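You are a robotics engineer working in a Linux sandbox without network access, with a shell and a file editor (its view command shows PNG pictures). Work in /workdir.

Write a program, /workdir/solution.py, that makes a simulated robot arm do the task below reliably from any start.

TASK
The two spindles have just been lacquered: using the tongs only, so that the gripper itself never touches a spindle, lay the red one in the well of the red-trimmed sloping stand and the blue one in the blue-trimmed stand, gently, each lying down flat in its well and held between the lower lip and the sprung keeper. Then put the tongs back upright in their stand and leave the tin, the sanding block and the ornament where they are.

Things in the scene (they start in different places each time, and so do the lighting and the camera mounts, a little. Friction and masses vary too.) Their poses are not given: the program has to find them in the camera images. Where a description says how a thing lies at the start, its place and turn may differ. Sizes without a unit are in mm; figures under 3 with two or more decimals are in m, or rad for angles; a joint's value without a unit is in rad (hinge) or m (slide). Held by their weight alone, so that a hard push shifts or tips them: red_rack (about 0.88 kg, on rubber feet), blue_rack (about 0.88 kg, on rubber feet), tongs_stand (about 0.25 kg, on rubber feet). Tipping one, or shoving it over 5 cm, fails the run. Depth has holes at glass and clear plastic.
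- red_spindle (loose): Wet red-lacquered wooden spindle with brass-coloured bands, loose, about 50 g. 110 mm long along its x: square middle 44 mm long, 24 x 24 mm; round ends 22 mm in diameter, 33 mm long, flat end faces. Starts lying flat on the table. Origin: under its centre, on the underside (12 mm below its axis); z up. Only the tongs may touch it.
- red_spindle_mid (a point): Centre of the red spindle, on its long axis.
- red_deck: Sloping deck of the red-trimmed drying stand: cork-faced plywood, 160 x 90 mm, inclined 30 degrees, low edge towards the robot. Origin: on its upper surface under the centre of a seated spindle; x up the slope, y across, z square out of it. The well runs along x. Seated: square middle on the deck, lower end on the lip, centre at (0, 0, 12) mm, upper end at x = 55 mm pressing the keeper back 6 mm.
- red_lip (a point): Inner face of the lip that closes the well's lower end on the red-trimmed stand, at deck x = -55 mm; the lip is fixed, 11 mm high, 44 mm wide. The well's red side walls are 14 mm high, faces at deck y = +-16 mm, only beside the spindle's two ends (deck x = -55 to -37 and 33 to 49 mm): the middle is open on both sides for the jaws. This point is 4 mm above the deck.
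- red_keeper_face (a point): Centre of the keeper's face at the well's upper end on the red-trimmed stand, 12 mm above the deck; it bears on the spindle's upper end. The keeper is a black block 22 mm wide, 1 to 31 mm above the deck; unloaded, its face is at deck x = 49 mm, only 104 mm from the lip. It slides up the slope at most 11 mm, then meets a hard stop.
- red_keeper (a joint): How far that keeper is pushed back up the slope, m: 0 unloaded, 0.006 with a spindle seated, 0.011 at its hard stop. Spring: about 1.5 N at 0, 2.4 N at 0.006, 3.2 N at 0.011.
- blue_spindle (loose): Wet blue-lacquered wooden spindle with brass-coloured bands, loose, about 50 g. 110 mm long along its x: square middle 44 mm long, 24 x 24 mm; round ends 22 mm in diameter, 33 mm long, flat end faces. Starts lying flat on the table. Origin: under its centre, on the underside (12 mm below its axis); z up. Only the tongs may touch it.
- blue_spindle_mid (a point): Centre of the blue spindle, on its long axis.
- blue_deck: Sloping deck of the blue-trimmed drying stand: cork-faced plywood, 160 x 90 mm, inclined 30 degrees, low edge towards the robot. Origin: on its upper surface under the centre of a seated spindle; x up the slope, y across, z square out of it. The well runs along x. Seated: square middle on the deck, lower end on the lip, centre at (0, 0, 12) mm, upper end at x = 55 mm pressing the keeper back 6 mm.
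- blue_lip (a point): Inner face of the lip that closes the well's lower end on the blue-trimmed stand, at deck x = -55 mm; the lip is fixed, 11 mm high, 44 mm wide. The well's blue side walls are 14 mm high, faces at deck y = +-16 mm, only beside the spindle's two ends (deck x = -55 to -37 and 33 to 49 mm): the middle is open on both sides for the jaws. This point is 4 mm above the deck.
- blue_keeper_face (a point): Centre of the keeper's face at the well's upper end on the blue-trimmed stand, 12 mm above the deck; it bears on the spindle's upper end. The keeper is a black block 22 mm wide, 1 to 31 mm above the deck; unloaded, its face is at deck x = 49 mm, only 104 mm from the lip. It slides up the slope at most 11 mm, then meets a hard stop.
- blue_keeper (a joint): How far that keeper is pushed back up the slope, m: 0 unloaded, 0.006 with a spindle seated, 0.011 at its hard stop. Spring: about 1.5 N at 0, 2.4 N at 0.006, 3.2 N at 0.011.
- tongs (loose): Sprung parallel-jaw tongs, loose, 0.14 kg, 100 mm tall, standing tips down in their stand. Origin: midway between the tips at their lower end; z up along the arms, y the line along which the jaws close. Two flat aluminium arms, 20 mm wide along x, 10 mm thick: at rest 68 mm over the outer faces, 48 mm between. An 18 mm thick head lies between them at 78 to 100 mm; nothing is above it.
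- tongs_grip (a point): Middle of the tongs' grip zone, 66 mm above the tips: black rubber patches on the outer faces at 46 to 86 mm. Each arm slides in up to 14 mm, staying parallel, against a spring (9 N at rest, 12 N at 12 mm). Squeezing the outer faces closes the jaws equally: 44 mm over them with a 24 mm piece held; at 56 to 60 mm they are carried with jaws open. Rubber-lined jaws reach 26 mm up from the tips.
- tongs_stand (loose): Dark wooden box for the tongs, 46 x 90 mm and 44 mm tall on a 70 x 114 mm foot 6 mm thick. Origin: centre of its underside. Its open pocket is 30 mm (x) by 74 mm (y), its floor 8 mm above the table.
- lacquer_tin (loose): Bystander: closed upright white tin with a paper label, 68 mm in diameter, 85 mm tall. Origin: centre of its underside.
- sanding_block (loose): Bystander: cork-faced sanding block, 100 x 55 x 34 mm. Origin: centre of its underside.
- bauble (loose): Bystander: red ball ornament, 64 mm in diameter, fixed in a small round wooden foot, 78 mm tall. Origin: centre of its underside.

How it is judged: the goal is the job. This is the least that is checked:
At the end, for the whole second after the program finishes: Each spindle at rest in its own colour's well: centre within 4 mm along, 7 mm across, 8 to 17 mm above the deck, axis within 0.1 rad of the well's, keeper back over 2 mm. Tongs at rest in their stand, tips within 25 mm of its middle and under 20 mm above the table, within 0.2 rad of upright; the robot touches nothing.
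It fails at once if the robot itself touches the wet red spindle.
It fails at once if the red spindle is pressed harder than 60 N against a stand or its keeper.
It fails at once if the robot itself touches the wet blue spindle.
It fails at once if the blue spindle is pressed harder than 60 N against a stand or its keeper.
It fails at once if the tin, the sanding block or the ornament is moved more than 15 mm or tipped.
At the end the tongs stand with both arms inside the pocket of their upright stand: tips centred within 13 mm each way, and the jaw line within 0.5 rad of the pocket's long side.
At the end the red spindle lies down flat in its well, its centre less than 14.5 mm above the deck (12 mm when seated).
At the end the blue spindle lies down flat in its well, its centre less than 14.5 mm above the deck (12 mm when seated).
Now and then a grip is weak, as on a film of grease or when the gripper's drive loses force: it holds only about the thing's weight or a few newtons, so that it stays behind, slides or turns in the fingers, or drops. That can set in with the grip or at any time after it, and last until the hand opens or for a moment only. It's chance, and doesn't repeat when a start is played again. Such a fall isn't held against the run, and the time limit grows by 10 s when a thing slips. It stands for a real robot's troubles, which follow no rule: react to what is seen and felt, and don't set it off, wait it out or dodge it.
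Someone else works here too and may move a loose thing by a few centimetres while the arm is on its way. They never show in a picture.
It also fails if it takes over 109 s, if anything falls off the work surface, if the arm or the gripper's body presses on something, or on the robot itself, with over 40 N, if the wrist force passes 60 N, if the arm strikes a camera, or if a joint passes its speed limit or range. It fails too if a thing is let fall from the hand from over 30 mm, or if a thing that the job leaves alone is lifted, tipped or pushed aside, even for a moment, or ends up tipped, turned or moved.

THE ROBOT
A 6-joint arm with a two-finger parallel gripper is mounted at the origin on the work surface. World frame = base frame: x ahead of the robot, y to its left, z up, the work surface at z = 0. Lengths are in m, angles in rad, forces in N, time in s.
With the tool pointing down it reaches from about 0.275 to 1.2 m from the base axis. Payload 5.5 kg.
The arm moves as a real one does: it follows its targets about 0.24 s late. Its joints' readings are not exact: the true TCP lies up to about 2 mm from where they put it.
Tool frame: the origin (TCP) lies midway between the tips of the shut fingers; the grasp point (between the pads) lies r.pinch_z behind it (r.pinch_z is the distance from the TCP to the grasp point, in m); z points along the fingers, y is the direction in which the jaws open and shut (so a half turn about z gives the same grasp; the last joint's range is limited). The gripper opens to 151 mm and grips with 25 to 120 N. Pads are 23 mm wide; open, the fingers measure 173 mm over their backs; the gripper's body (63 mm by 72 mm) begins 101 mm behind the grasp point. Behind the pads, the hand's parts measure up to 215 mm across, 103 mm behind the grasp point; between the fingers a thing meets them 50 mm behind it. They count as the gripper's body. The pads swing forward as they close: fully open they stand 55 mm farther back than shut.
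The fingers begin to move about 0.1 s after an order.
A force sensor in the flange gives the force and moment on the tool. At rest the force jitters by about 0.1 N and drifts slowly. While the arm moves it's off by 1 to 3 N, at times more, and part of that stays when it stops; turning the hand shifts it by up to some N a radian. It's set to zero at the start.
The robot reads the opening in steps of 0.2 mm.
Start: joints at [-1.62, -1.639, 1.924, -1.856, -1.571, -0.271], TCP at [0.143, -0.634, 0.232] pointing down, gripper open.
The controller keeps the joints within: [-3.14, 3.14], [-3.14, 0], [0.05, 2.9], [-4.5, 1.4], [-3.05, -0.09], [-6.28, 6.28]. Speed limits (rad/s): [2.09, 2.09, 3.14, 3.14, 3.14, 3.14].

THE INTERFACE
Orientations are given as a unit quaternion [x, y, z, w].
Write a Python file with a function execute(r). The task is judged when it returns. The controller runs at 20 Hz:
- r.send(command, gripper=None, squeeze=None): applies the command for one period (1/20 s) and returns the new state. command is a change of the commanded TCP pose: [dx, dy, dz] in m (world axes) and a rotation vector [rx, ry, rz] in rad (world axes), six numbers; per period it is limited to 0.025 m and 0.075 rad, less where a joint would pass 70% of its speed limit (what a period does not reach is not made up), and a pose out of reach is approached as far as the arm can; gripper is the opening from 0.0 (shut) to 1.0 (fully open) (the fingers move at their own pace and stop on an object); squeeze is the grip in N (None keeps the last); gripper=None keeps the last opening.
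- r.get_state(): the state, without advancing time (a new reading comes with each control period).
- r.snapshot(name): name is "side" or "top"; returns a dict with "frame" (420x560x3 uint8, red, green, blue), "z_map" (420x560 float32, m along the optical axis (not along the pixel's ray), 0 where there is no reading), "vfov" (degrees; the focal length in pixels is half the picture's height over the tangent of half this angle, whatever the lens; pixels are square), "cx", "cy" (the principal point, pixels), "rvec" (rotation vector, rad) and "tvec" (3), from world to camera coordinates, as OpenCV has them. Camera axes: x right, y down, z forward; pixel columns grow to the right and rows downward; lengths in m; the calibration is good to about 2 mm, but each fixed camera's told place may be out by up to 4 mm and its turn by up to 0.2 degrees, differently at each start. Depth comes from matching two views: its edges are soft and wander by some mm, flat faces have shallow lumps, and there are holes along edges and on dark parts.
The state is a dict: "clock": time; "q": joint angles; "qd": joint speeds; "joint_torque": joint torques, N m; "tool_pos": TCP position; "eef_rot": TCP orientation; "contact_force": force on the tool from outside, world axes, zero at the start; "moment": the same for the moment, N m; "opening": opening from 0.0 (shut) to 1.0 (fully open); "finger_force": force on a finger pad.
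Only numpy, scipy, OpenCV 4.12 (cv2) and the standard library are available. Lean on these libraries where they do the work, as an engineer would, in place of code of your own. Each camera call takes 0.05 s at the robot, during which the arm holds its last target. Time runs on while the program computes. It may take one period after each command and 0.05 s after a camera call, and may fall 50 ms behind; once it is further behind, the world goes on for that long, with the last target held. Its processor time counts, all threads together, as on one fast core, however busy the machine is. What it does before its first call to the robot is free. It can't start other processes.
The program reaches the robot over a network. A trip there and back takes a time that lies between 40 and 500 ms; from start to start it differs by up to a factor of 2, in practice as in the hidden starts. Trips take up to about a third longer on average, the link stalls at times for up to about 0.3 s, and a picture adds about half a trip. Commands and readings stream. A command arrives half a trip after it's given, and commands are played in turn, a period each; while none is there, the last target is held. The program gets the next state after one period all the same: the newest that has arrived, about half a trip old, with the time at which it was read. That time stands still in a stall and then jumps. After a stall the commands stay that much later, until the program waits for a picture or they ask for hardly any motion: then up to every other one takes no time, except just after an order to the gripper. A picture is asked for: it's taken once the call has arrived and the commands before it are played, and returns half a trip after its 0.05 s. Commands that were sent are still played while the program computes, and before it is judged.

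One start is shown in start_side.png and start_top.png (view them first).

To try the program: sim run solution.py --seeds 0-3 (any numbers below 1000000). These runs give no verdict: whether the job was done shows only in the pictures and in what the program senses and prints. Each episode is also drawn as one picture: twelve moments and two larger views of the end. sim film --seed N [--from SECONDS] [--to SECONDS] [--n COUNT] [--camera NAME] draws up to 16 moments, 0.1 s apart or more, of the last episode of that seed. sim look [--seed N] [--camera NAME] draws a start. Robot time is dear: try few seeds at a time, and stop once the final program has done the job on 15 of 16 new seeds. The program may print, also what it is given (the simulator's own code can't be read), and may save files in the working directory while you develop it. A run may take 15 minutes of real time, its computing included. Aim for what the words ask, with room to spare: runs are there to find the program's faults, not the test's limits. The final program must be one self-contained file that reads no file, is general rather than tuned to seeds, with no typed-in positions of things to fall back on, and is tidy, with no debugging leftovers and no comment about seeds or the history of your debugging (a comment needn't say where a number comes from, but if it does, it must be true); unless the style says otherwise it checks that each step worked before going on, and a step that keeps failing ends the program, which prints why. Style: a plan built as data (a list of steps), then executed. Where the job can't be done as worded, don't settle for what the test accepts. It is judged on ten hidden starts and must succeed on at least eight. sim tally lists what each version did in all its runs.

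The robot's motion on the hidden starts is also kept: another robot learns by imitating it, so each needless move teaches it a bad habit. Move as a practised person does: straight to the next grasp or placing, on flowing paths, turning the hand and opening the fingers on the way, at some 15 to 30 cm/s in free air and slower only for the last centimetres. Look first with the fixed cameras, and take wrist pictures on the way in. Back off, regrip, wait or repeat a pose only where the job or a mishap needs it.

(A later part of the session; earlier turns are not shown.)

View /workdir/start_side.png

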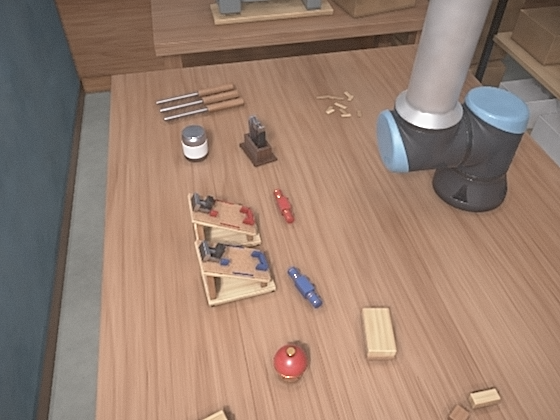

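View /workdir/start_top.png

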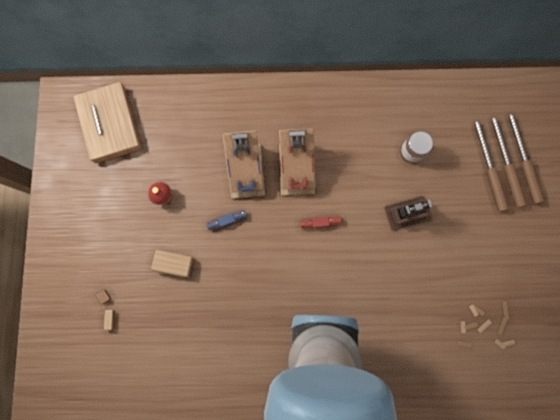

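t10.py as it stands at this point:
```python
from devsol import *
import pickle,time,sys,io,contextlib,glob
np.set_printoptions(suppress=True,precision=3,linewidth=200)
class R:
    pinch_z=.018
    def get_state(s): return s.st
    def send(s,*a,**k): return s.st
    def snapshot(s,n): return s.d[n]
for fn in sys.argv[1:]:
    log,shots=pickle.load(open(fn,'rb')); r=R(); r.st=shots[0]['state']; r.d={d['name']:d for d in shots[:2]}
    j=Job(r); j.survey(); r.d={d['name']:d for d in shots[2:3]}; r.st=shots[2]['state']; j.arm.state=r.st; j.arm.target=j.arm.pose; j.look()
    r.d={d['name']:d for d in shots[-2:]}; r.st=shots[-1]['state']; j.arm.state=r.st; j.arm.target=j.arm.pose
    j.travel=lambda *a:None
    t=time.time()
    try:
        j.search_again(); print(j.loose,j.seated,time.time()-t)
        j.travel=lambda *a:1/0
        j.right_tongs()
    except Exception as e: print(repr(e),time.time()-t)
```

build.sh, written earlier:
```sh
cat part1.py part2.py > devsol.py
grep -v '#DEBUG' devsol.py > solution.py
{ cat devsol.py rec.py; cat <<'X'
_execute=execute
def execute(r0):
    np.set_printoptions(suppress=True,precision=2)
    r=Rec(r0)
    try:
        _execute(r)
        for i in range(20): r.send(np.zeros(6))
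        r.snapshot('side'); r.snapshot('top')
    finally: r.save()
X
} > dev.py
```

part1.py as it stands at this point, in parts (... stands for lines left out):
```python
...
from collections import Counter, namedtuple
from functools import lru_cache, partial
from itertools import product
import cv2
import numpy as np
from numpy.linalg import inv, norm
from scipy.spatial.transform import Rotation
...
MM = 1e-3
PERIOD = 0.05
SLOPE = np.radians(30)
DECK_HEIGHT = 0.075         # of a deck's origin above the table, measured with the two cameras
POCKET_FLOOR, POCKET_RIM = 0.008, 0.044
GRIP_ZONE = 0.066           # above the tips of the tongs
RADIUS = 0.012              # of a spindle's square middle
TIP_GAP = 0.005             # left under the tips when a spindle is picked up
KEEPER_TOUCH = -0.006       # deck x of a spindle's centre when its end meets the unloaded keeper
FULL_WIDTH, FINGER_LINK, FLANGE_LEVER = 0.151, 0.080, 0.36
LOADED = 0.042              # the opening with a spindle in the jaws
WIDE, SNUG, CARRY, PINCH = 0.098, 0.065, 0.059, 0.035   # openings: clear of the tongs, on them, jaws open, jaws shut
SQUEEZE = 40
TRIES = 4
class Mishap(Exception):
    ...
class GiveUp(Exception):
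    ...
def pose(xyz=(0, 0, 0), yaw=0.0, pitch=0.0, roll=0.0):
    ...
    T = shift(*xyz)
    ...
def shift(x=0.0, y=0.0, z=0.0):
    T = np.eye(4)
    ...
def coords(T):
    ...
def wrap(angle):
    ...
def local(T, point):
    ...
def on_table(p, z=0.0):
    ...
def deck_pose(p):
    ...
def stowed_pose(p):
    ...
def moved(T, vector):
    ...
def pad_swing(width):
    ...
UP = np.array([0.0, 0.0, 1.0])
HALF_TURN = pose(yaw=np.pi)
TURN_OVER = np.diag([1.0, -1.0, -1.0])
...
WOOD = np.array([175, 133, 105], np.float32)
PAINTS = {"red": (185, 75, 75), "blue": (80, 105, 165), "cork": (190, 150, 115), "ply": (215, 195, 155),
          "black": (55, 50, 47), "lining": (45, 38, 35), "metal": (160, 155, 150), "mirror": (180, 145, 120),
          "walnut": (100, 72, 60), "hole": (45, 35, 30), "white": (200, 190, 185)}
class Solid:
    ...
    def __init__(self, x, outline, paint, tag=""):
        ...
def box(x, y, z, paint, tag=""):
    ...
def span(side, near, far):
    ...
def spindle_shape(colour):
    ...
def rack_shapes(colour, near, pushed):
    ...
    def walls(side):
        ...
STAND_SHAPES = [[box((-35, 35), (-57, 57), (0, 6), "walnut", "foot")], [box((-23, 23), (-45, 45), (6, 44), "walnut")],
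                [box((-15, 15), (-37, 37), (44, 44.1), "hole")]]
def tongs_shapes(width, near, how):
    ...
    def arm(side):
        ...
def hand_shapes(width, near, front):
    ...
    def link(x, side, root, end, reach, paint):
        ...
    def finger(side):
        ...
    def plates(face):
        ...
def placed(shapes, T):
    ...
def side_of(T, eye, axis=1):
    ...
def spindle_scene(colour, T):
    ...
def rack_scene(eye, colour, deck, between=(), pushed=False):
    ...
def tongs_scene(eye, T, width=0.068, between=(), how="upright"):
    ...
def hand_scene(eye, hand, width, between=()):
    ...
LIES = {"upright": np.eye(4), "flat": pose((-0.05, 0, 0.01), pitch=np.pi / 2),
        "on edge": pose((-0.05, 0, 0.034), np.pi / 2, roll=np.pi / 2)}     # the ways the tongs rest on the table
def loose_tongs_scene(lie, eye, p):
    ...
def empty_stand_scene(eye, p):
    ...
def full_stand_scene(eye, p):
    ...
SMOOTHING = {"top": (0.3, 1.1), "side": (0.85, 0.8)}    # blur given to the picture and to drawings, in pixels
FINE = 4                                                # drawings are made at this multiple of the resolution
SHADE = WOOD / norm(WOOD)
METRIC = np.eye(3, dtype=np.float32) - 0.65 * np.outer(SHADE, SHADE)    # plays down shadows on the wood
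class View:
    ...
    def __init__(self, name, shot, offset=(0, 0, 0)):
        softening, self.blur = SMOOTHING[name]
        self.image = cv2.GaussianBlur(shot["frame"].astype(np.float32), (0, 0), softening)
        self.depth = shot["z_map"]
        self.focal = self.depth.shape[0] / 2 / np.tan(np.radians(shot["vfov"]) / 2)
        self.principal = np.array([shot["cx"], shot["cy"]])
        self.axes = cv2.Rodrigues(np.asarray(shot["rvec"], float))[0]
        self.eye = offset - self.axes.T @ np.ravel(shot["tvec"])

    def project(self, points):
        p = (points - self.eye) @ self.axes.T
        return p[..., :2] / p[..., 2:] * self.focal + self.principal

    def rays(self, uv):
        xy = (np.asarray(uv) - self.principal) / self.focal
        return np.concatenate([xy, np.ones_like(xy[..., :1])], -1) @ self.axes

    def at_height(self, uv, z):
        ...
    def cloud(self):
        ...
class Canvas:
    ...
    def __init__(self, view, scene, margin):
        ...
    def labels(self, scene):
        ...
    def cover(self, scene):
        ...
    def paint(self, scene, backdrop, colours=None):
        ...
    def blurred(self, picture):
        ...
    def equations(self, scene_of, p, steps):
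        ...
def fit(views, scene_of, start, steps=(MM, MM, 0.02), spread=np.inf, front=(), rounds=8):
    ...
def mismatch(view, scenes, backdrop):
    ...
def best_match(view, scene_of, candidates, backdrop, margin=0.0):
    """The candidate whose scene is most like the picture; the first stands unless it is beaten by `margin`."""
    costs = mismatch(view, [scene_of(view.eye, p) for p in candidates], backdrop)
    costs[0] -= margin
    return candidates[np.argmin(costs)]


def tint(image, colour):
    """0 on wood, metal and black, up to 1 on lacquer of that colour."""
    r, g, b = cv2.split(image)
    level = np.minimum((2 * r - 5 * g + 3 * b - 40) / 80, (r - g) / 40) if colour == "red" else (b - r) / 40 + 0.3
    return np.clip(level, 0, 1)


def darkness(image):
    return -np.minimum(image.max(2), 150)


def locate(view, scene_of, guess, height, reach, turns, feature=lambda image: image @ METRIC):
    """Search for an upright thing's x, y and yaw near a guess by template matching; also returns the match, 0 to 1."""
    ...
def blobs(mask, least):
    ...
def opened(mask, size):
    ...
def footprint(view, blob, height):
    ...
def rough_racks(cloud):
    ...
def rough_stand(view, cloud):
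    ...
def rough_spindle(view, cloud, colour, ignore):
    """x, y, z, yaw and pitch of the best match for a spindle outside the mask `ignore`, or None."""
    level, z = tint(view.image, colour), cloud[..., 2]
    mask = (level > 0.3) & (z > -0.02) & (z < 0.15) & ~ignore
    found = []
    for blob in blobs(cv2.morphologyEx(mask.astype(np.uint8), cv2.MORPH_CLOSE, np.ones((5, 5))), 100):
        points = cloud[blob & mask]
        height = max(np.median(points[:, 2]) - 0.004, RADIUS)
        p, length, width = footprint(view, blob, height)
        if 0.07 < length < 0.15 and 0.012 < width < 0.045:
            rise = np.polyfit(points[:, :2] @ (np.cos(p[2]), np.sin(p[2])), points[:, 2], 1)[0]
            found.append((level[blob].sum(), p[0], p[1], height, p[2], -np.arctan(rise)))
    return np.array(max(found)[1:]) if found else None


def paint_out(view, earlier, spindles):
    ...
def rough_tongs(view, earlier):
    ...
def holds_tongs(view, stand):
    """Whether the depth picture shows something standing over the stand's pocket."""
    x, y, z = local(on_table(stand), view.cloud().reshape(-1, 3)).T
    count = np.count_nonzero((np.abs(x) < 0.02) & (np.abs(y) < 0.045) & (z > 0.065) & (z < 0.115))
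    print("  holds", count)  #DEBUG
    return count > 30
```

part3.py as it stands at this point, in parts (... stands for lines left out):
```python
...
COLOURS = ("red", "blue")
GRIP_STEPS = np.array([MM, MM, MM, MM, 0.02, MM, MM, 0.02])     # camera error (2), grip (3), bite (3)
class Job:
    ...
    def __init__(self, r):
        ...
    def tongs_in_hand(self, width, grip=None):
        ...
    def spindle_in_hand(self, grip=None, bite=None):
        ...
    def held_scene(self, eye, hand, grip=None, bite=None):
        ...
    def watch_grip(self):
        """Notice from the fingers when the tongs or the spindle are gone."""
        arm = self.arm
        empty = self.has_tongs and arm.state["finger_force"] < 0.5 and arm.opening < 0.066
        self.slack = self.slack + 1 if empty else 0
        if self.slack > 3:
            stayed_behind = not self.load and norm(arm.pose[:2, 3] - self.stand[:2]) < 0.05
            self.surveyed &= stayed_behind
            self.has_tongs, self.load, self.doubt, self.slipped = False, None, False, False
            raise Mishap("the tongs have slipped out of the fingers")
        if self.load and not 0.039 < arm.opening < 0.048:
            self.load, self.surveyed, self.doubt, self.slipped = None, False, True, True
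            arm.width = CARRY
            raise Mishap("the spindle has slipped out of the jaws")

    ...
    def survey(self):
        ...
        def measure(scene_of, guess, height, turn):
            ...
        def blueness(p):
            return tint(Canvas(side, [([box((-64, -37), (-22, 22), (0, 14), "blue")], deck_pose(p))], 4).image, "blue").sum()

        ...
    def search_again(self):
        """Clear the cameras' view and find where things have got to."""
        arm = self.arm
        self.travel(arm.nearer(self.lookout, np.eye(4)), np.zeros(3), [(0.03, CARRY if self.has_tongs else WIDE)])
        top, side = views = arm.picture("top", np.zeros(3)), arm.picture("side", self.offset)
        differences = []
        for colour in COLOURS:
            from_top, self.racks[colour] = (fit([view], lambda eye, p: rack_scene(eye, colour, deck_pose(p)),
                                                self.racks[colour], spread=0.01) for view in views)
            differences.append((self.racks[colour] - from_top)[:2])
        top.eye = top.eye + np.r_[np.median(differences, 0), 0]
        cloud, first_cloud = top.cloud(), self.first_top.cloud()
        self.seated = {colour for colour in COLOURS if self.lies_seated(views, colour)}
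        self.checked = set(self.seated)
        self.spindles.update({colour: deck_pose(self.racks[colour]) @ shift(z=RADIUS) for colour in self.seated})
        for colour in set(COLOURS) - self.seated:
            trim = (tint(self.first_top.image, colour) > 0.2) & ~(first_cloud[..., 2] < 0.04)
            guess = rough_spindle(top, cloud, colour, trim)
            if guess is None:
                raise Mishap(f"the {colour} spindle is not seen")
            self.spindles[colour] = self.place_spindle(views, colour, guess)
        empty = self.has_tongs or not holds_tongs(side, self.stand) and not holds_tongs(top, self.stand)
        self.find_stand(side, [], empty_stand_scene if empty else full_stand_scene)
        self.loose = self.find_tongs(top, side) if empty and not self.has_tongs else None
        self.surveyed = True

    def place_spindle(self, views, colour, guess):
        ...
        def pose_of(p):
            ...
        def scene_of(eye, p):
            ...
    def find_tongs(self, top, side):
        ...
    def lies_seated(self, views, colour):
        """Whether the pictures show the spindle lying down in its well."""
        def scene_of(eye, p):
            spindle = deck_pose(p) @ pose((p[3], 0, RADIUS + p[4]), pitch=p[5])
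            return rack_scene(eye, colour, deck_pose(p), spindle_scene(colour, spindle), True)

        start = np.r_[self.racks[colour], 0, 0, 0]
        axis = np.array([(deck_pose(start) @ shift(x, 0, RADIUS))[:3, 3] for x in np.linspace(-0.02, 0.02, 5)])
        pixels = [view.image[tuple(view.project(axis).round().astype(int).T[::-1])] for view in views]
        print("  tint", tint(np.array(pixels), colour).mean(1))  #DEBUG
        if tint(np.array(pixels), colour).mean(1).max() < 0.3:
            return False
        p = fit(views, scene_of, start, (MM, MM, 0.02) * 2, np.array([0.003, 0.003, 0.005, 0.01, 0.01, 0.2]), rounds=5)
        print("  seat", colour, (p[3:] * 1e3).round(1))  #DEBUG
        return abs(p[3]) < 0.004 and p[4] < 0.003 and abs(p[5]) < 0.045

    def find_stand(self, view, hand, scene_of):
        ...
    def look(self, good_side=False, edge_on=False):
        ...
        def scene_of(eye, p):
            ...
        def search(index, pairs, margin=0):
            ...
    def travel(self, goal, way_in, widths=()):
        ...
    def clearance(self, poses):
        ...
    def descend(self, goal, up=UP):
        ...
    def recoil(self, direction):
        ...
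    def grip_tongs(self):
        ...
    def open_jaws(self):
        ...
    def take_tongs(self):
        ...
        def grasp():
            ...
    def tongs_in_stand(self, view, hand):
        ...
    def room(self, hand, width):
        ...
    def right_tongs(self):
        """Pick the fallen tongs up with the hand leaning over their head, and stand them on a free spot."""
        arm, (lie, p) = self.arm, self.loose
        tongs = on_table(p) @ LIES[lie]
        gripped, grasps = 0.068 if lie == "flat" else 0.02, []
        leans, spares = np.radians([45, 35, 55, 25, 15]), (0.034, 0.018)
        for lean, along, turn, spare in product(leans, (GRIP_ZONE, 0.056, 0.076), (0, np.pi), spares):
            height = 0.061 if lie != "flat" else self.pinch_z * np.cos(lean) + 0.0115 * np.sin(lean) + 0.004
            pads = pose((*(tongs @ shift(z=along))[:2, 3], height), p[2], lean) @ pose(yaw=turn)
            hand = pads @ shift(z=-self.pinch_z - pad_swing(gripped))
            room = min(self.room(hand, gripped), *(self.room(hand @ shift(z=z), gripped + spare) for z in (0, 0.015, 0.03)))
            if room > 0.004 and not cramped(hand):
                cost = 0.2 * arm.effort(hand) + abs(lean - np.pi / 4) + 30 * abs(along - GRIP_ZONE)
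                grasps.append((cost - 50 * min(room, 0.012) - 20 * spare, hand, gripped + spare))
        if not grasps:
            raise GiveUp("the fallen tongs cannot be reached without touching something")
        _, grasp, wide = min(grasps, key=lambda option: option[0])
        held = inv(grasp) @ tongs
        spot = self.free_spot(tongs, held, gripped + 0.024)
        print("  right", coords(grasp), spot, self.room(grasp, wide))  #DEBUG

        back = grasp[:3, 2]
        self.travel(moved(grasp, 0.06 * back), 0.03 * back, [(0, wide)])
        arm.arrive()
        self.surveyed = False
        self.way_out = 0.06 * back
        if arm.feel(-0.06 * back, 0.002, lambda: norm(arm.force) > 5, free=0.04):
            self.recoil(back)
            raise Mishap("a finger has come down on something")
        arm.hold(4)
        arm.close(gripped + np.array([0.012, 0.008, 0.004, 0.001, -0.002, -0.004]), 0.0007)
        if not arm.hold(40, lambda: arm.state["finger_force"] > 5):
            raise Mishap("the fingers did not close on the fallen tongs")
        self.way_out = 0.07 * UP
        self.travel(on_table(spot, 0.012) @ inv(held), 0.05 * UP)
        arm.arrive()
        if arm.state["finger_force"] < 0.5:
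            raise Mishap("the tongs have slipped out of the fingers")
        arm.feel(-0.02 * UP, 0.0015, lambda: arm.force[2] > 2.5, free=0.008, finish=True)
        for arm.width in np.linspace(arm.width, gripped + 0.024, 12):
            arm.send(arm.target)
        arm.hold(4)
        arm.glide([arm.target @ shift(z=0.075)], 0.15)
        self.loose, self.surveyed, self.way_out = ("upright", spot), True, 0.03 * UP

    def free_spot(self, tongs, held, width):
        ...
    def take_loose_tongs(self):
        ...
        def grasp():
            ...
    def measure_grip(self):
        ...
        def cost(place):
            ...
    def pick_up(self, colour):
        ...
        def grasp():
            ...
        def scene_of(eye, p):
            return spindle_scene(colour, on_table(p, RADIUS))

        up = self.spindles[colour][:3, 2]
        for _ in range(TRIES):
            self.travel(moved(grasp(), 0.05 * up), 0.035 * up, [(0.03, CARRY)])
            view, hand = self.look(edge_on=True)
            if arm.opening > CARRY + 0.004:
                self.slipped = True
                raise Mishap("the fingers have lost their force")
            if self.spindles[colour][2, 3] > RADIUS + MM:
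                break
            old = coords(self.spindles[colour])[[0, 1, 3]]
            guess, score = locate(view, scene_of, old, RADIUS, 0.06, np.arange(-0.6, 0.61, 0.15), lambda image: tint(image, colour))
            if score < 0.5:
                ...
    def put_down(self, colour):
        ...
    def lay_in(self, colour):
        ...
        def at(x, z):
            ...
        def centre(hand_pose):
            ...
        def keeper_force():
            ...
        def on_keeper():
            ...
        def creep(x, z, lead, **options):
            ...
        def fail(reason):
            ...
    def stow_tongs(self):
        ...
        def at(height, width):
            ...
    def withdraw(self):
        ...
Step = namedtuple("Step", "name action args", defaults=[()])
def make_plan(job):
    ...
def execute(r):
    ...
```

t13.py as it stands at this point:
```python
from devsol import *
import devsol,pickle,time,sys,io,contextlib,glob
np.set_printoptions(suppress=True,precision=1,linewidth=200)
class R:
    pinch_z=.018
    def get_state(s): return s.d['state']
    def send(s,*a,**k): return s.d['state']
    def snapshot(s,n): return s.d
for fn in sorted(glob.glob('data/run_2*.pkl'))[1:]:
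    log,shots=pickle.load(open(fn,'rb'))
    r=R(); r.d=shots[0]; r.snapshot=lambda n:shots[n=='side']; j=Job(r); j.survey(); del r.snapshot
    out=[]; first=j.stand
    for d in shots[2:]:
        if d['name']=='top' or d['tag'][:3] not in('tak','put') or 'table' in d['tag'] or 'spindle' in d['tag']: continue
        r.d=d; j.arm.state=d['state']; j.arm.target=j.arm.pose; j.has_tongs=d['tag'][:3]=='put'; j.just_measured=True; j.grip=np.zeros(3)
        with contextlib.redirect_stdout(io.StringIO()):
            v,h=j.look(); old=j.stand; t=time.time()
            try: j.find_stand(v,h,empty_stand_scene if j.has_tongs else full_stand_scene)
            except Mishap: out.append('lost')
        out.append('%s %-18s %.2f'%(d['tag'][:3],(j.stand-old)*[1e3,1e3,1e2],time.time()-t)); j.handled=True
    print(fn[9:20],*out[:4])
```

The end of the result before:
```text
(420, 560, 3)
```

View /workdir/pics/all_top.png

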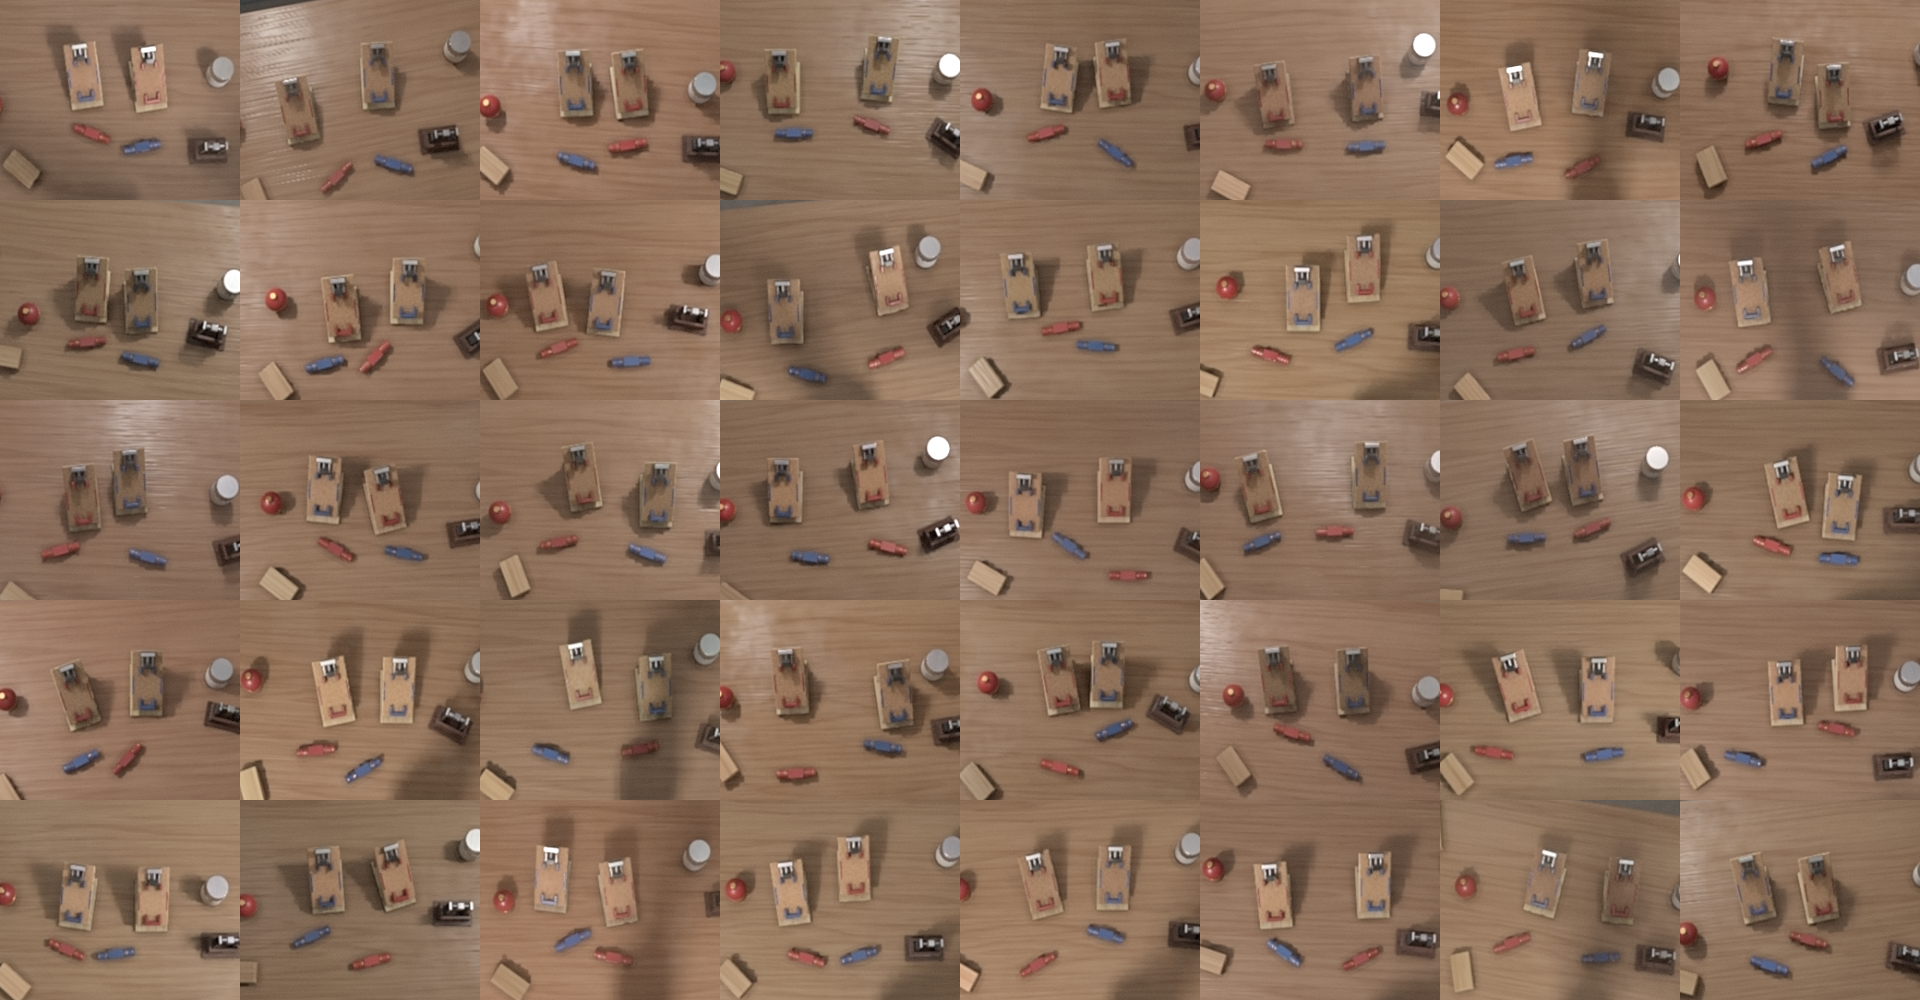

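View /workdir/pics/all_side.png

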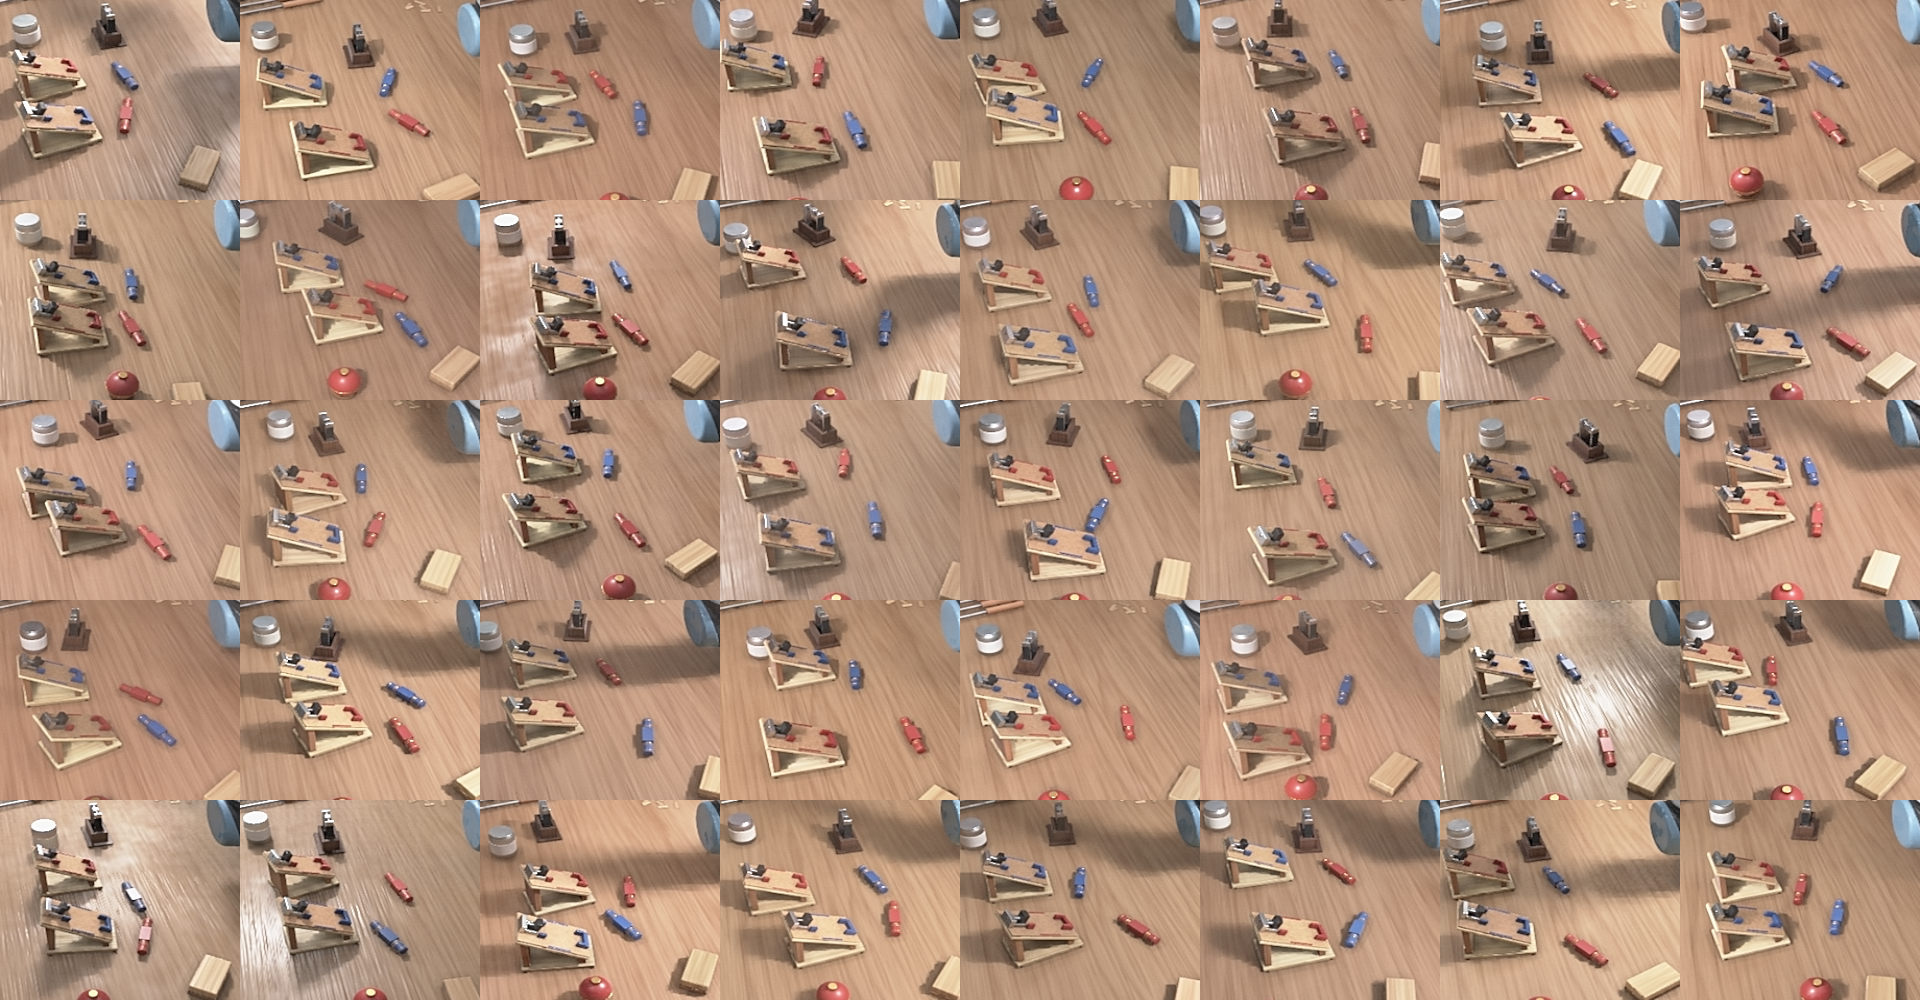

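```bash
cd /workdir && cat > t17.py <<'E'
from devsol import *
import sys,pickle
def new(im,wood):
    n=np.cross(wood,np.ones(3)); n=(n*6.16/norm(n)).astype(np.float32)
    r,g,b=cv2.split(im)
    return np.clip(np.minimum((im@n-15)/35,(r-g)/25),0,1)
log,shots=pickle.load(open('data/run_27416_4097.pkl','rb'))
for cam,win in (('top',np.s_[90:290,150:410]),('side',np.s_[120:350,170:400])):
    ims=[]
    for s in range(20,60):
        im=cv2.imread(f'looks/{cam}_{s}.png')[...,::-1].astype(np.float32)
        if s==59: im=shots[0 if cam=='top' else 12]['frame'].astype(np.float32)
        im=cv2.GaussianBlur(im,(0,0),SMOOTHING[cam][0])
        wood=np.median(im[140:330:6,170:400:6],(0,1))
        im=im[win]; a,b=tint(im,'red'),new(im,wood)
        ims.append(cv2.resize((np.dstack([a,b,b])*255).astype(np.uint8),(240,200)))
    cv2.imwrite(f'pics/all_{cam}.png',np.vstack([np.hstack(ims[i:i+8]) for i in range(0,40,8)]))
E
python3 t17.py
```

View /workdir/pics/all_top.png

View /workdir/pics/all_side.png

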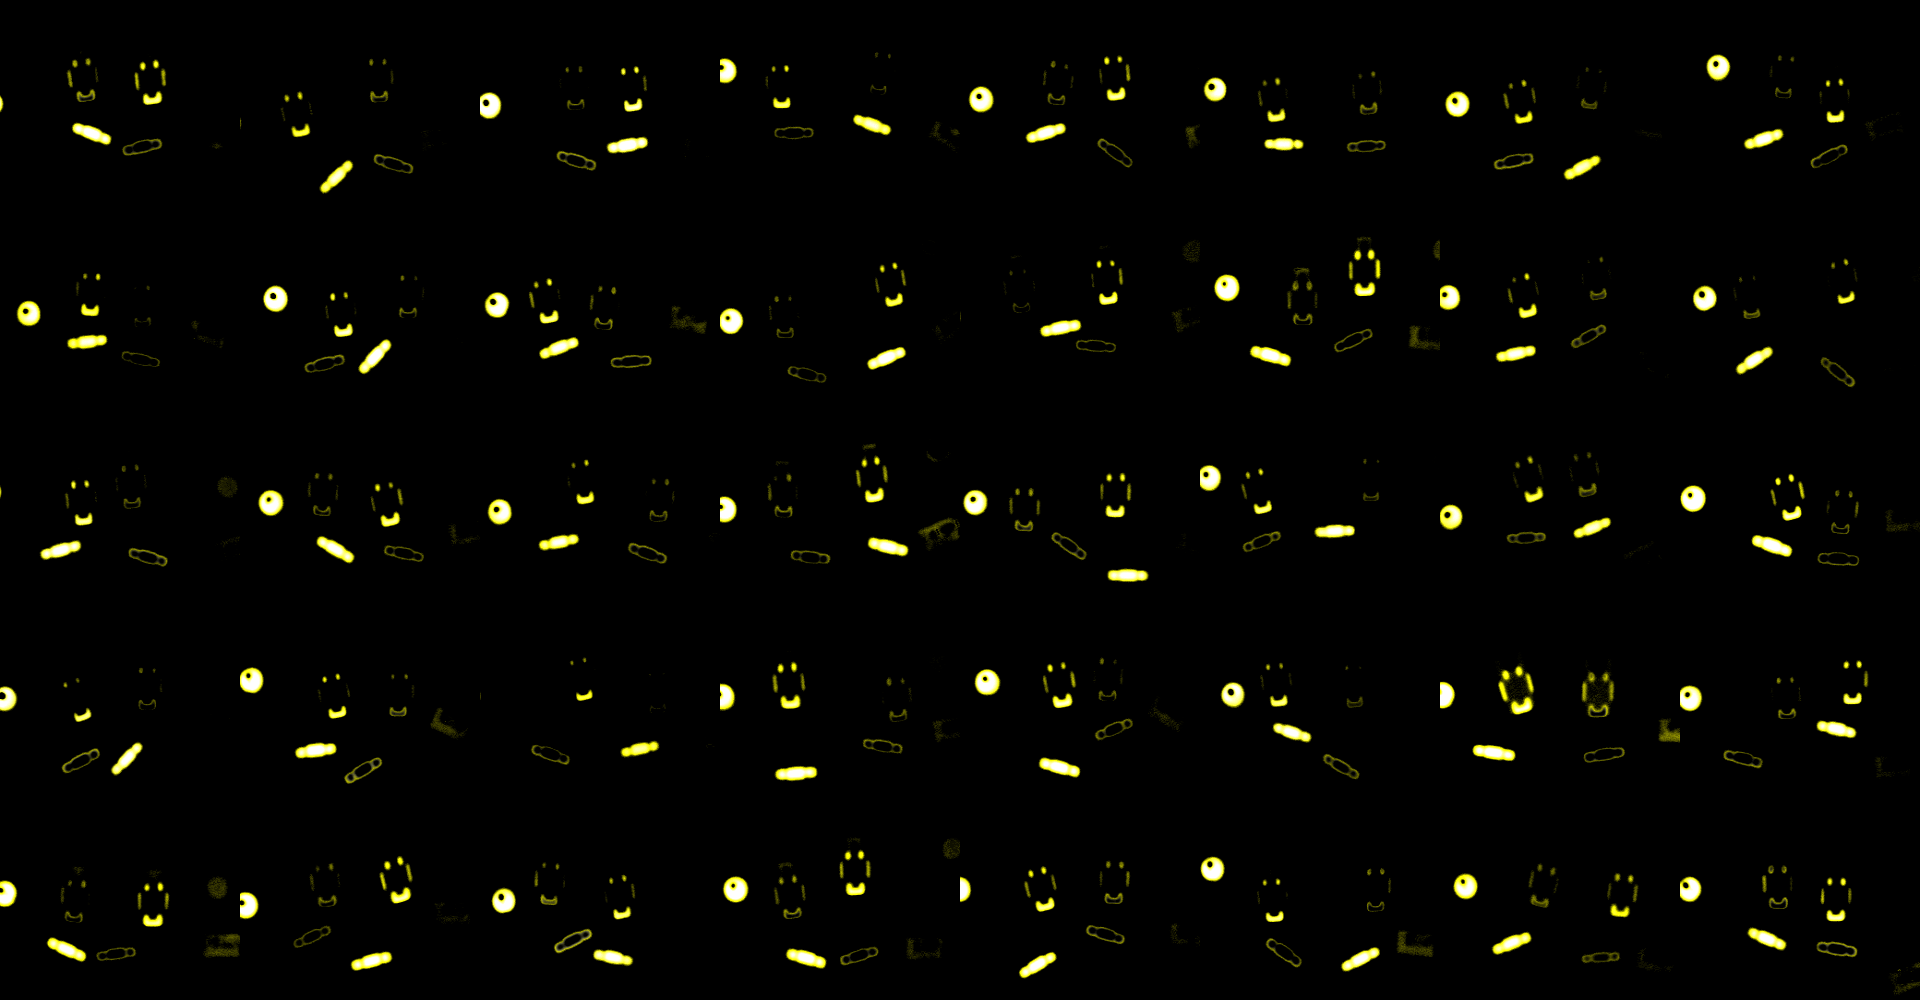

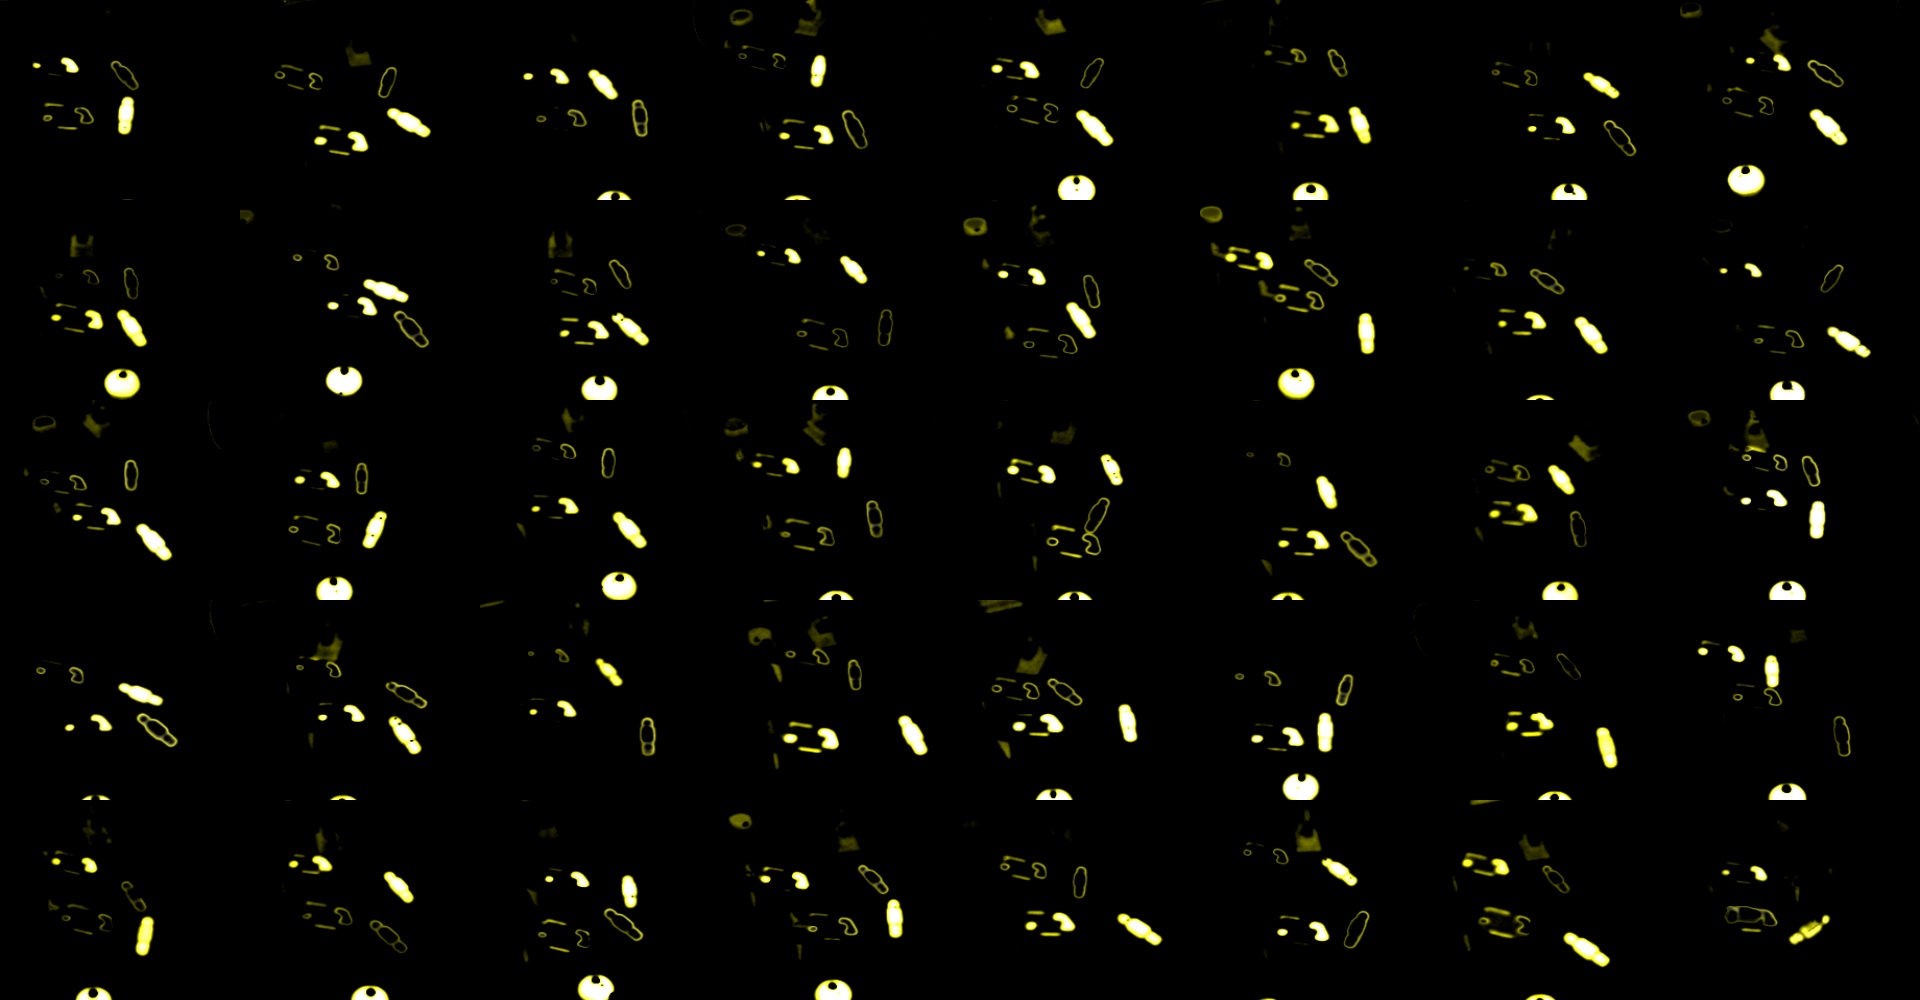

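```bash
cd /workdir && python3 - <<'E'
def edit(fn,pairs):
    s=open(fn).read()
    for a,b in pairs:
        assert s.count(a)==1,a
        s=s.replace(a,b)
    open(fn,'w').write(s)
edit('part1.py',[('''def tint(image, colour):
    """0 on wood, metal and black, up to 1 on lacquer of that colour."""
    r, g, b = cv2.split(image)
    level = np.minimum((2 * r - 5 * g + 3 * b - 40) / 80, (r - g) / 40) if colour == "red" else (b - r) / 40 + 0.3
    return np.clip(level, 0, 1)


''',''),
('''        self.eye = offset - self.axes.T @ np.ravel(shot["tvec"])
''','''        self.eye = offset - self.axes.T @ np.ravel(shot["tvec"])
        self.wood = np.median(self.image[140:330:6, 170:400:6], (0, 1))

    def tint(self, colour, image):
        """0 on wood, metal and black, up to 1 on lacquer of that colour, whether in shadow or in glare."""
        r, g, b = cv2.split(image)
        if colour == "blue":
            return np.clip((b - r) / 40 + 0.3, 0, 1)
        reddish = np.cross(self.wood, np.ones(3, np.float32))
        return np.clip(np.minimum((image @ reddish / norm(reddish) - 3) / 6, (r - g) / 25), 0, 1)
'''),
('''    level, z = tint(view.image, colour), cloud[..., 2]
    mask = (level > 0.3) & (z > -0.02) & (z < 0.15) & ~ignore
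''','''    level, z = view.tint(colour, view.image), cloud[..., 2]
    mask = (opened(level > 0.45, 3) > 0) & (z > -0.02) & (z < 0.15) & ~ignore
'''),
("    return count > 30","    return count > 15")])
edit('part3.py',[
('''            return tint(Canvas(side, [([box((-64, -37), (-22, 22), (0, 14), "blue")], deck_pose(p))], 4).image, "blue").sum()
''','''            lip = [([box((-64, -37), (-22, 22), (0, 14), "blue")], deck_pose(p))]
            return side.tint("blue", Canvas(side, lip, 4).image).sum()
'''),
("(tint(self.first_top.image, colour) > 0.2)","(top.tint(colour, self.first_top.image) > 0.3)"),
('''        pixels = [view.image[tuple(view.project(axis).round().astype(int).T[::-1])] for view in views]
        print("  tint", tint(np.array(pixels), colour).mean(1))  #DEBUG
        if tint(np.array(pixels), colour).mean(1).max() < 0.3:
''','''        pixels = [tuple(view.project(axis[None]).round().astype(int).transpose(2, 0, 1)[::-1]) for view in views]
        print("  tint", [view.tint(colour, view.image[where]).mean() for view, where in zip(views, pixels)])  #DEBUG
        if max(view.tint(colour, view.image[where]).mean() for view, where in zip(views, pixels)) < 0.45:
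'''),
('''            guess, score = locate(view, scene_of, old, RADIUS, 0.06, np.arange(-0.6, 0.61, 0.15), lambda image: tint(image, colour))
''','''            guess, score = locate(view, scene_of, old, RADIUS, 0.06, np.arange(-0.6, 0.61, 0.15), partial(view.tint, colour))
'''),
('arm.state["finger_force"] < 0.5 and arm.opening < 0.066','arm.state["finger_force"] < 0.5 and not 0.066 < arm.opening < 0.072'),
("free=0.04):","free=0.044):"),
])
E
sh build.sh; cat > t18.py <<'E'
from devsol import *
import devsol,pickle,time,sys,io,contextlib,glob
np.set_printoptions(suppress=True,precision=1,linewidth=200)
class R:
    pinch_z=.018
    def get_state(s): return s.d['state']
    def send(s,*a,**k): return s.d['state']
    def snapshot(s,n): return s.d
for fn in sorted(glob.glob('data/run_2*.pkl'))[1:]:
    log,shots=pickle.load(open(fn,'rb'))
    r=R(); r.d=shots[0]; r.snapshot=lambda n:shots[n=='side']; j=Job(r); j.survey(); del r.snapshot
    out=[]
    for d in shots[2:]:
        if d['name']=='top' or d['tag'][:3] not in('tak','pic') and 'back' not in d['tag']: continue
        r.d=d; j.arm.state=d['state']; j.arm.target=j.arm.pose; j.has_tongs=d['tag'][:3]!='tak'; j.just_measured=True; j.grip=np.zeros(3)
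        f=io.StringIO()
        with contextlib.redirect_stdout(f):
            v,h=j.look(edge_on=True)
            if 'back' in d['tag']:
                ok=[j.lies_seated([v],c) for c in COLOURS]; out.append(str([bool(o) for o in ok])+' '.join(l[18:23] for l in f.getvalue().split('\n') if 'tint' in l))
        if d['tag'][:3]=='pic':
            colour='red' if 'red' in d['tag'] else 'blue'; sc=lambda eye,p: spindle_scene(colour,on_table(p,RADIUS))
            old=coords(j.arm.pose)[[0,1,3]]
            g,score=locate(v,sc,old,RADIUS,.06,np.arange(-.6,.61,.15),partial(v.tint,colour)); p=fit([v],sc,g,front=h)
            out.append('%s %.2f %s'%(colour[0],score,(p-old)*[1e3,1e3,1e2]))
    print(fn[9:20],*out[:5])
E
OMP_NUM_THREADS=1 python3 t18.py; for f in data/x5.pkl data/run_27424_4095.pkl data/run_26521_30375.pkl; do OMP_NUM_THREADS=1 python3 t10.py $f; done
```

```text
24952_4841. b 0.02 [  27.9 -114.3  -36.4] b 0.13 [ 62.6 -44.2 -20.4] b 0.80 [-2.7 -1.8 -0.9]
24963_4840. b 0.17 [ 11.1  94.7 -50.3] b 0.89 [ 2.5 -3.7 -0.2] b 0.89 [ 3.1 -2.2 -0.2]
24973_4843. b 0.87 [2.2 3.8 0.5] b 0.01 [-62.6 -74.9 -32.5] b 0.01 [-68.6 -82.5   2. ] b 0.01 [-65.8 -81.8   1.1] b 0.03 [-70.4 -81.7  80.4]
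25155_8504. b 0.20 [69.2  3.1 10.8] b 0.71 [ 1.6  2.4 -0.1]
25156_8508. b 0.00 [ 54.7  44.6 -52.5] b 0.00 [ 54.8  49.5 -53.8]
25159_8509. b 0.83 [ 1.6  2.9 -0.2] b 0.90 [76.1 79.9 45.4] b 0.83 [1.4 0.5 0.1] b 0.63 [  29.7 -101.1  -48.4] b 0.00 [ 47.5 -97.7 -13.6]
25167_8505. b 0.87 [ 3.2  3.  -0. ] b 0.84 [ 42.9 -51.4 -31.4] b 0.55 [70.8 72.3 28.1] b 0.57 [  22.3 -112.2   15.5] b 0.43 [  40.3 -120.3    5. ]
25182_10340 b 0.68 [2.8 5.7 0.1] b 0.68 [ 73.6  48.6 -19.5] b 0.00 [  5.3  90.1 -42.4] b 0.71 [ 95.   65.9 -56. ] b 0.24 [ 92.4  54.5 -95.3]
25190_10385 b 0.19 [-32.8  88.4  58. ] b 0.63 [ 19.5 102.6 -35.5] b 0.89 [-22.7  72.2  -1.7] b 0.51 [ 13.6  90.8 -30.6] b 0.83 [-2.8 -2.3 -1.5]
26088_16122
26092_16114 r 0.92 [2.7 2.2 1. ]
26096_16118 b 0.83 [ 1.7  2.9 -0.1]
26129_16113 b 0.67 [2.7 5.5 0. ] b 0.65 [-0.3  1.9  1.2] r 0.89 [-1.2 -1.3  0.3] [True, True](1.0) (0.84
26298_20351 b 0.83 [ 1.6  2.8 -0.2] r 0.91 [-1.3  2.  -1. ] [True, True](0.87 (0.91
26299_20339 r 0.88 [-22.3 -13.1  -1. ] r 0.96 [-0.7 -1.7 -1. ] r 0.75 [ 31.1 -78.5 -67.8] b 0.83 [ 1.8  1.6 -1.3] [True, True](1.0) (0.98
26312_20343 r 0.93 [2.6 2.2 1. ] r 0.81 [-0.5 -2.3  1.2] b 0.71 [ 0.4 -0.6 -0.8] [True, True](1.0) (0.98
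26320_20341
26407_25478 r 0.87 [ 1.3  0.  -0.2] b 0.80 [ 1.5  1.  -0.6] [True, True](1.0) (1.0)
26408_25479 b 0.72 [0.4 2.2 0.5] r 0.91 [ 2.7 -0.3  1.1] [True, True](1.0) (0.89
26410_25477 b 0.79 [1.  1.7 0.2] r 0.89 [-16.1 -27.1   1.8] r 0.94 [-0.8 -1.1 -1. ] [True, True](1.0) (1.0)
26411_25480 r 0.90 [ 1.7  4.8 -1.6] b 0.66 [2.2 4.1 0.9] [True, True](1.0) (0.96
26521_30375 b 0.78 [1.3 8.5 0.5]
26524_30377 b 0.81 [ 2.  -0.4  1.1] r 0.90 [2.8 0.5 0.6] [True, True](1.0) (0.96
26540_30371 r 0.93 [-0.1 -1.6 -0.8] b 0.76 [-0.5 -1.9  0.2] [True, True](1.0) (0.95 [True, True](1.0) (0.96
26545_30372 b 0.77 [ 4.4 -0.3  0. ] b 0.77 [2.9 1.9 1. ] r 0.95 [ 4.  -0.9 -0.6] [True, True](1.0) (1.0) [True, True](1.0) (1.0)
27416_4097. b 0.78 [1.3 8.8 0.1] b 0.67 [10.3  2.7 -9.7] r 0.78 [-1.7  0.4 -2.8] r 0.77 [-1.8 -0.7  0.2] r 0.77 [-1.2 -1.   0.3]
27424_4095. r 0.78 [30.5 13.7 -0.7]
  look [ 0.4  0.1 -0.2] [ 0.4 -0.2  0.   0.   0.   0.   0.   0. ] 4.38
  tint [np.float32(0.0), np.float32(0.0)]
  tint [np.float32(0.0), np.float32(0.0)]
  holds 0
  holds 0
  stand 0.86 [ 1.7 -3.4 -3.5] [ 0.1  1.6 -3.5]
  grey [[512.0, 0.5, 0.04]]
  loose [(-118, 'upright'), (-114, 'upright'), (397, 'flat'), (39, 'flat'), (-328, 'on edge'), (-343, 'on edge')]
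('flat', array([0.506, 0.036, 0.5  ])) set() 0.6167514324188232
  right [ 0.514  0.041 -0.     0.5    0.262 -0.   ] [ 0.342 -0.168  0.524] 0.012229885855465111
ZeroDivisionError('division by zero') 0.6578102111816406
  look [ 1.6 -2.4  2.1] [2.1 3.  0.  0.  0.  0.  0.  0. ] 4.58
  tint [np.float32(0.0), np.float32(0.0)]
  tint [np.float32(0.0), np.float32(0.0)]
  holds 0
  holds 0
  stand 0.76 [ 1.3 -2.   4.4] [-1.5 -1.4  4.4]
  grey [[179.0, 0.31, -0.16]]
  loose [(87, 'upright'), (85, 'upright'), (-395, 'flat'), (-606, 'flat'), (-84, 'on edge'), (3, 'on edge')]
  holds 104
Mishap('the tongs are not seen resting on the table') 0.754063606262207
  look [-2.3  4.1 -3.6] [-3.4 -4.8  0.   0.   0.   0.   0.   0. ] 3.92
  tint [np.float32(0.0), np.float32(0.0)]
  tint [np.float32(0.0), np.float32(0.0)]
  holds 0
  holds 0
  stand 0.8 [ 2.8  7.1 15.7] [-1.  -6.7 15.7]
  grey [[60.0, 0.44, -0.25], [552.0, 0.33, -0.29]]
  loose [(-216, 'upright'), (-213, 'upright'), (-179, 'flat'), (-471, 'flat'), (-199, 'on edge'), (-350, 'on edge'), (12, 'upright'), (11, 'upright'), (422, 'flat'), (87, 'flat'), (-354, 'on edge'), (-559, 'on edge')]
('flat', array([ 0.33 , -0.294,  0.187])) set() 1.2013070583343506
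  right [ 0.328 -0.294  0.007  0.187  0.785  0.   ] [ 0.281 -0.303  0.524] 0.02216562380477849
ZeroDivisionError('division by zero') 1.2844021320343018
```

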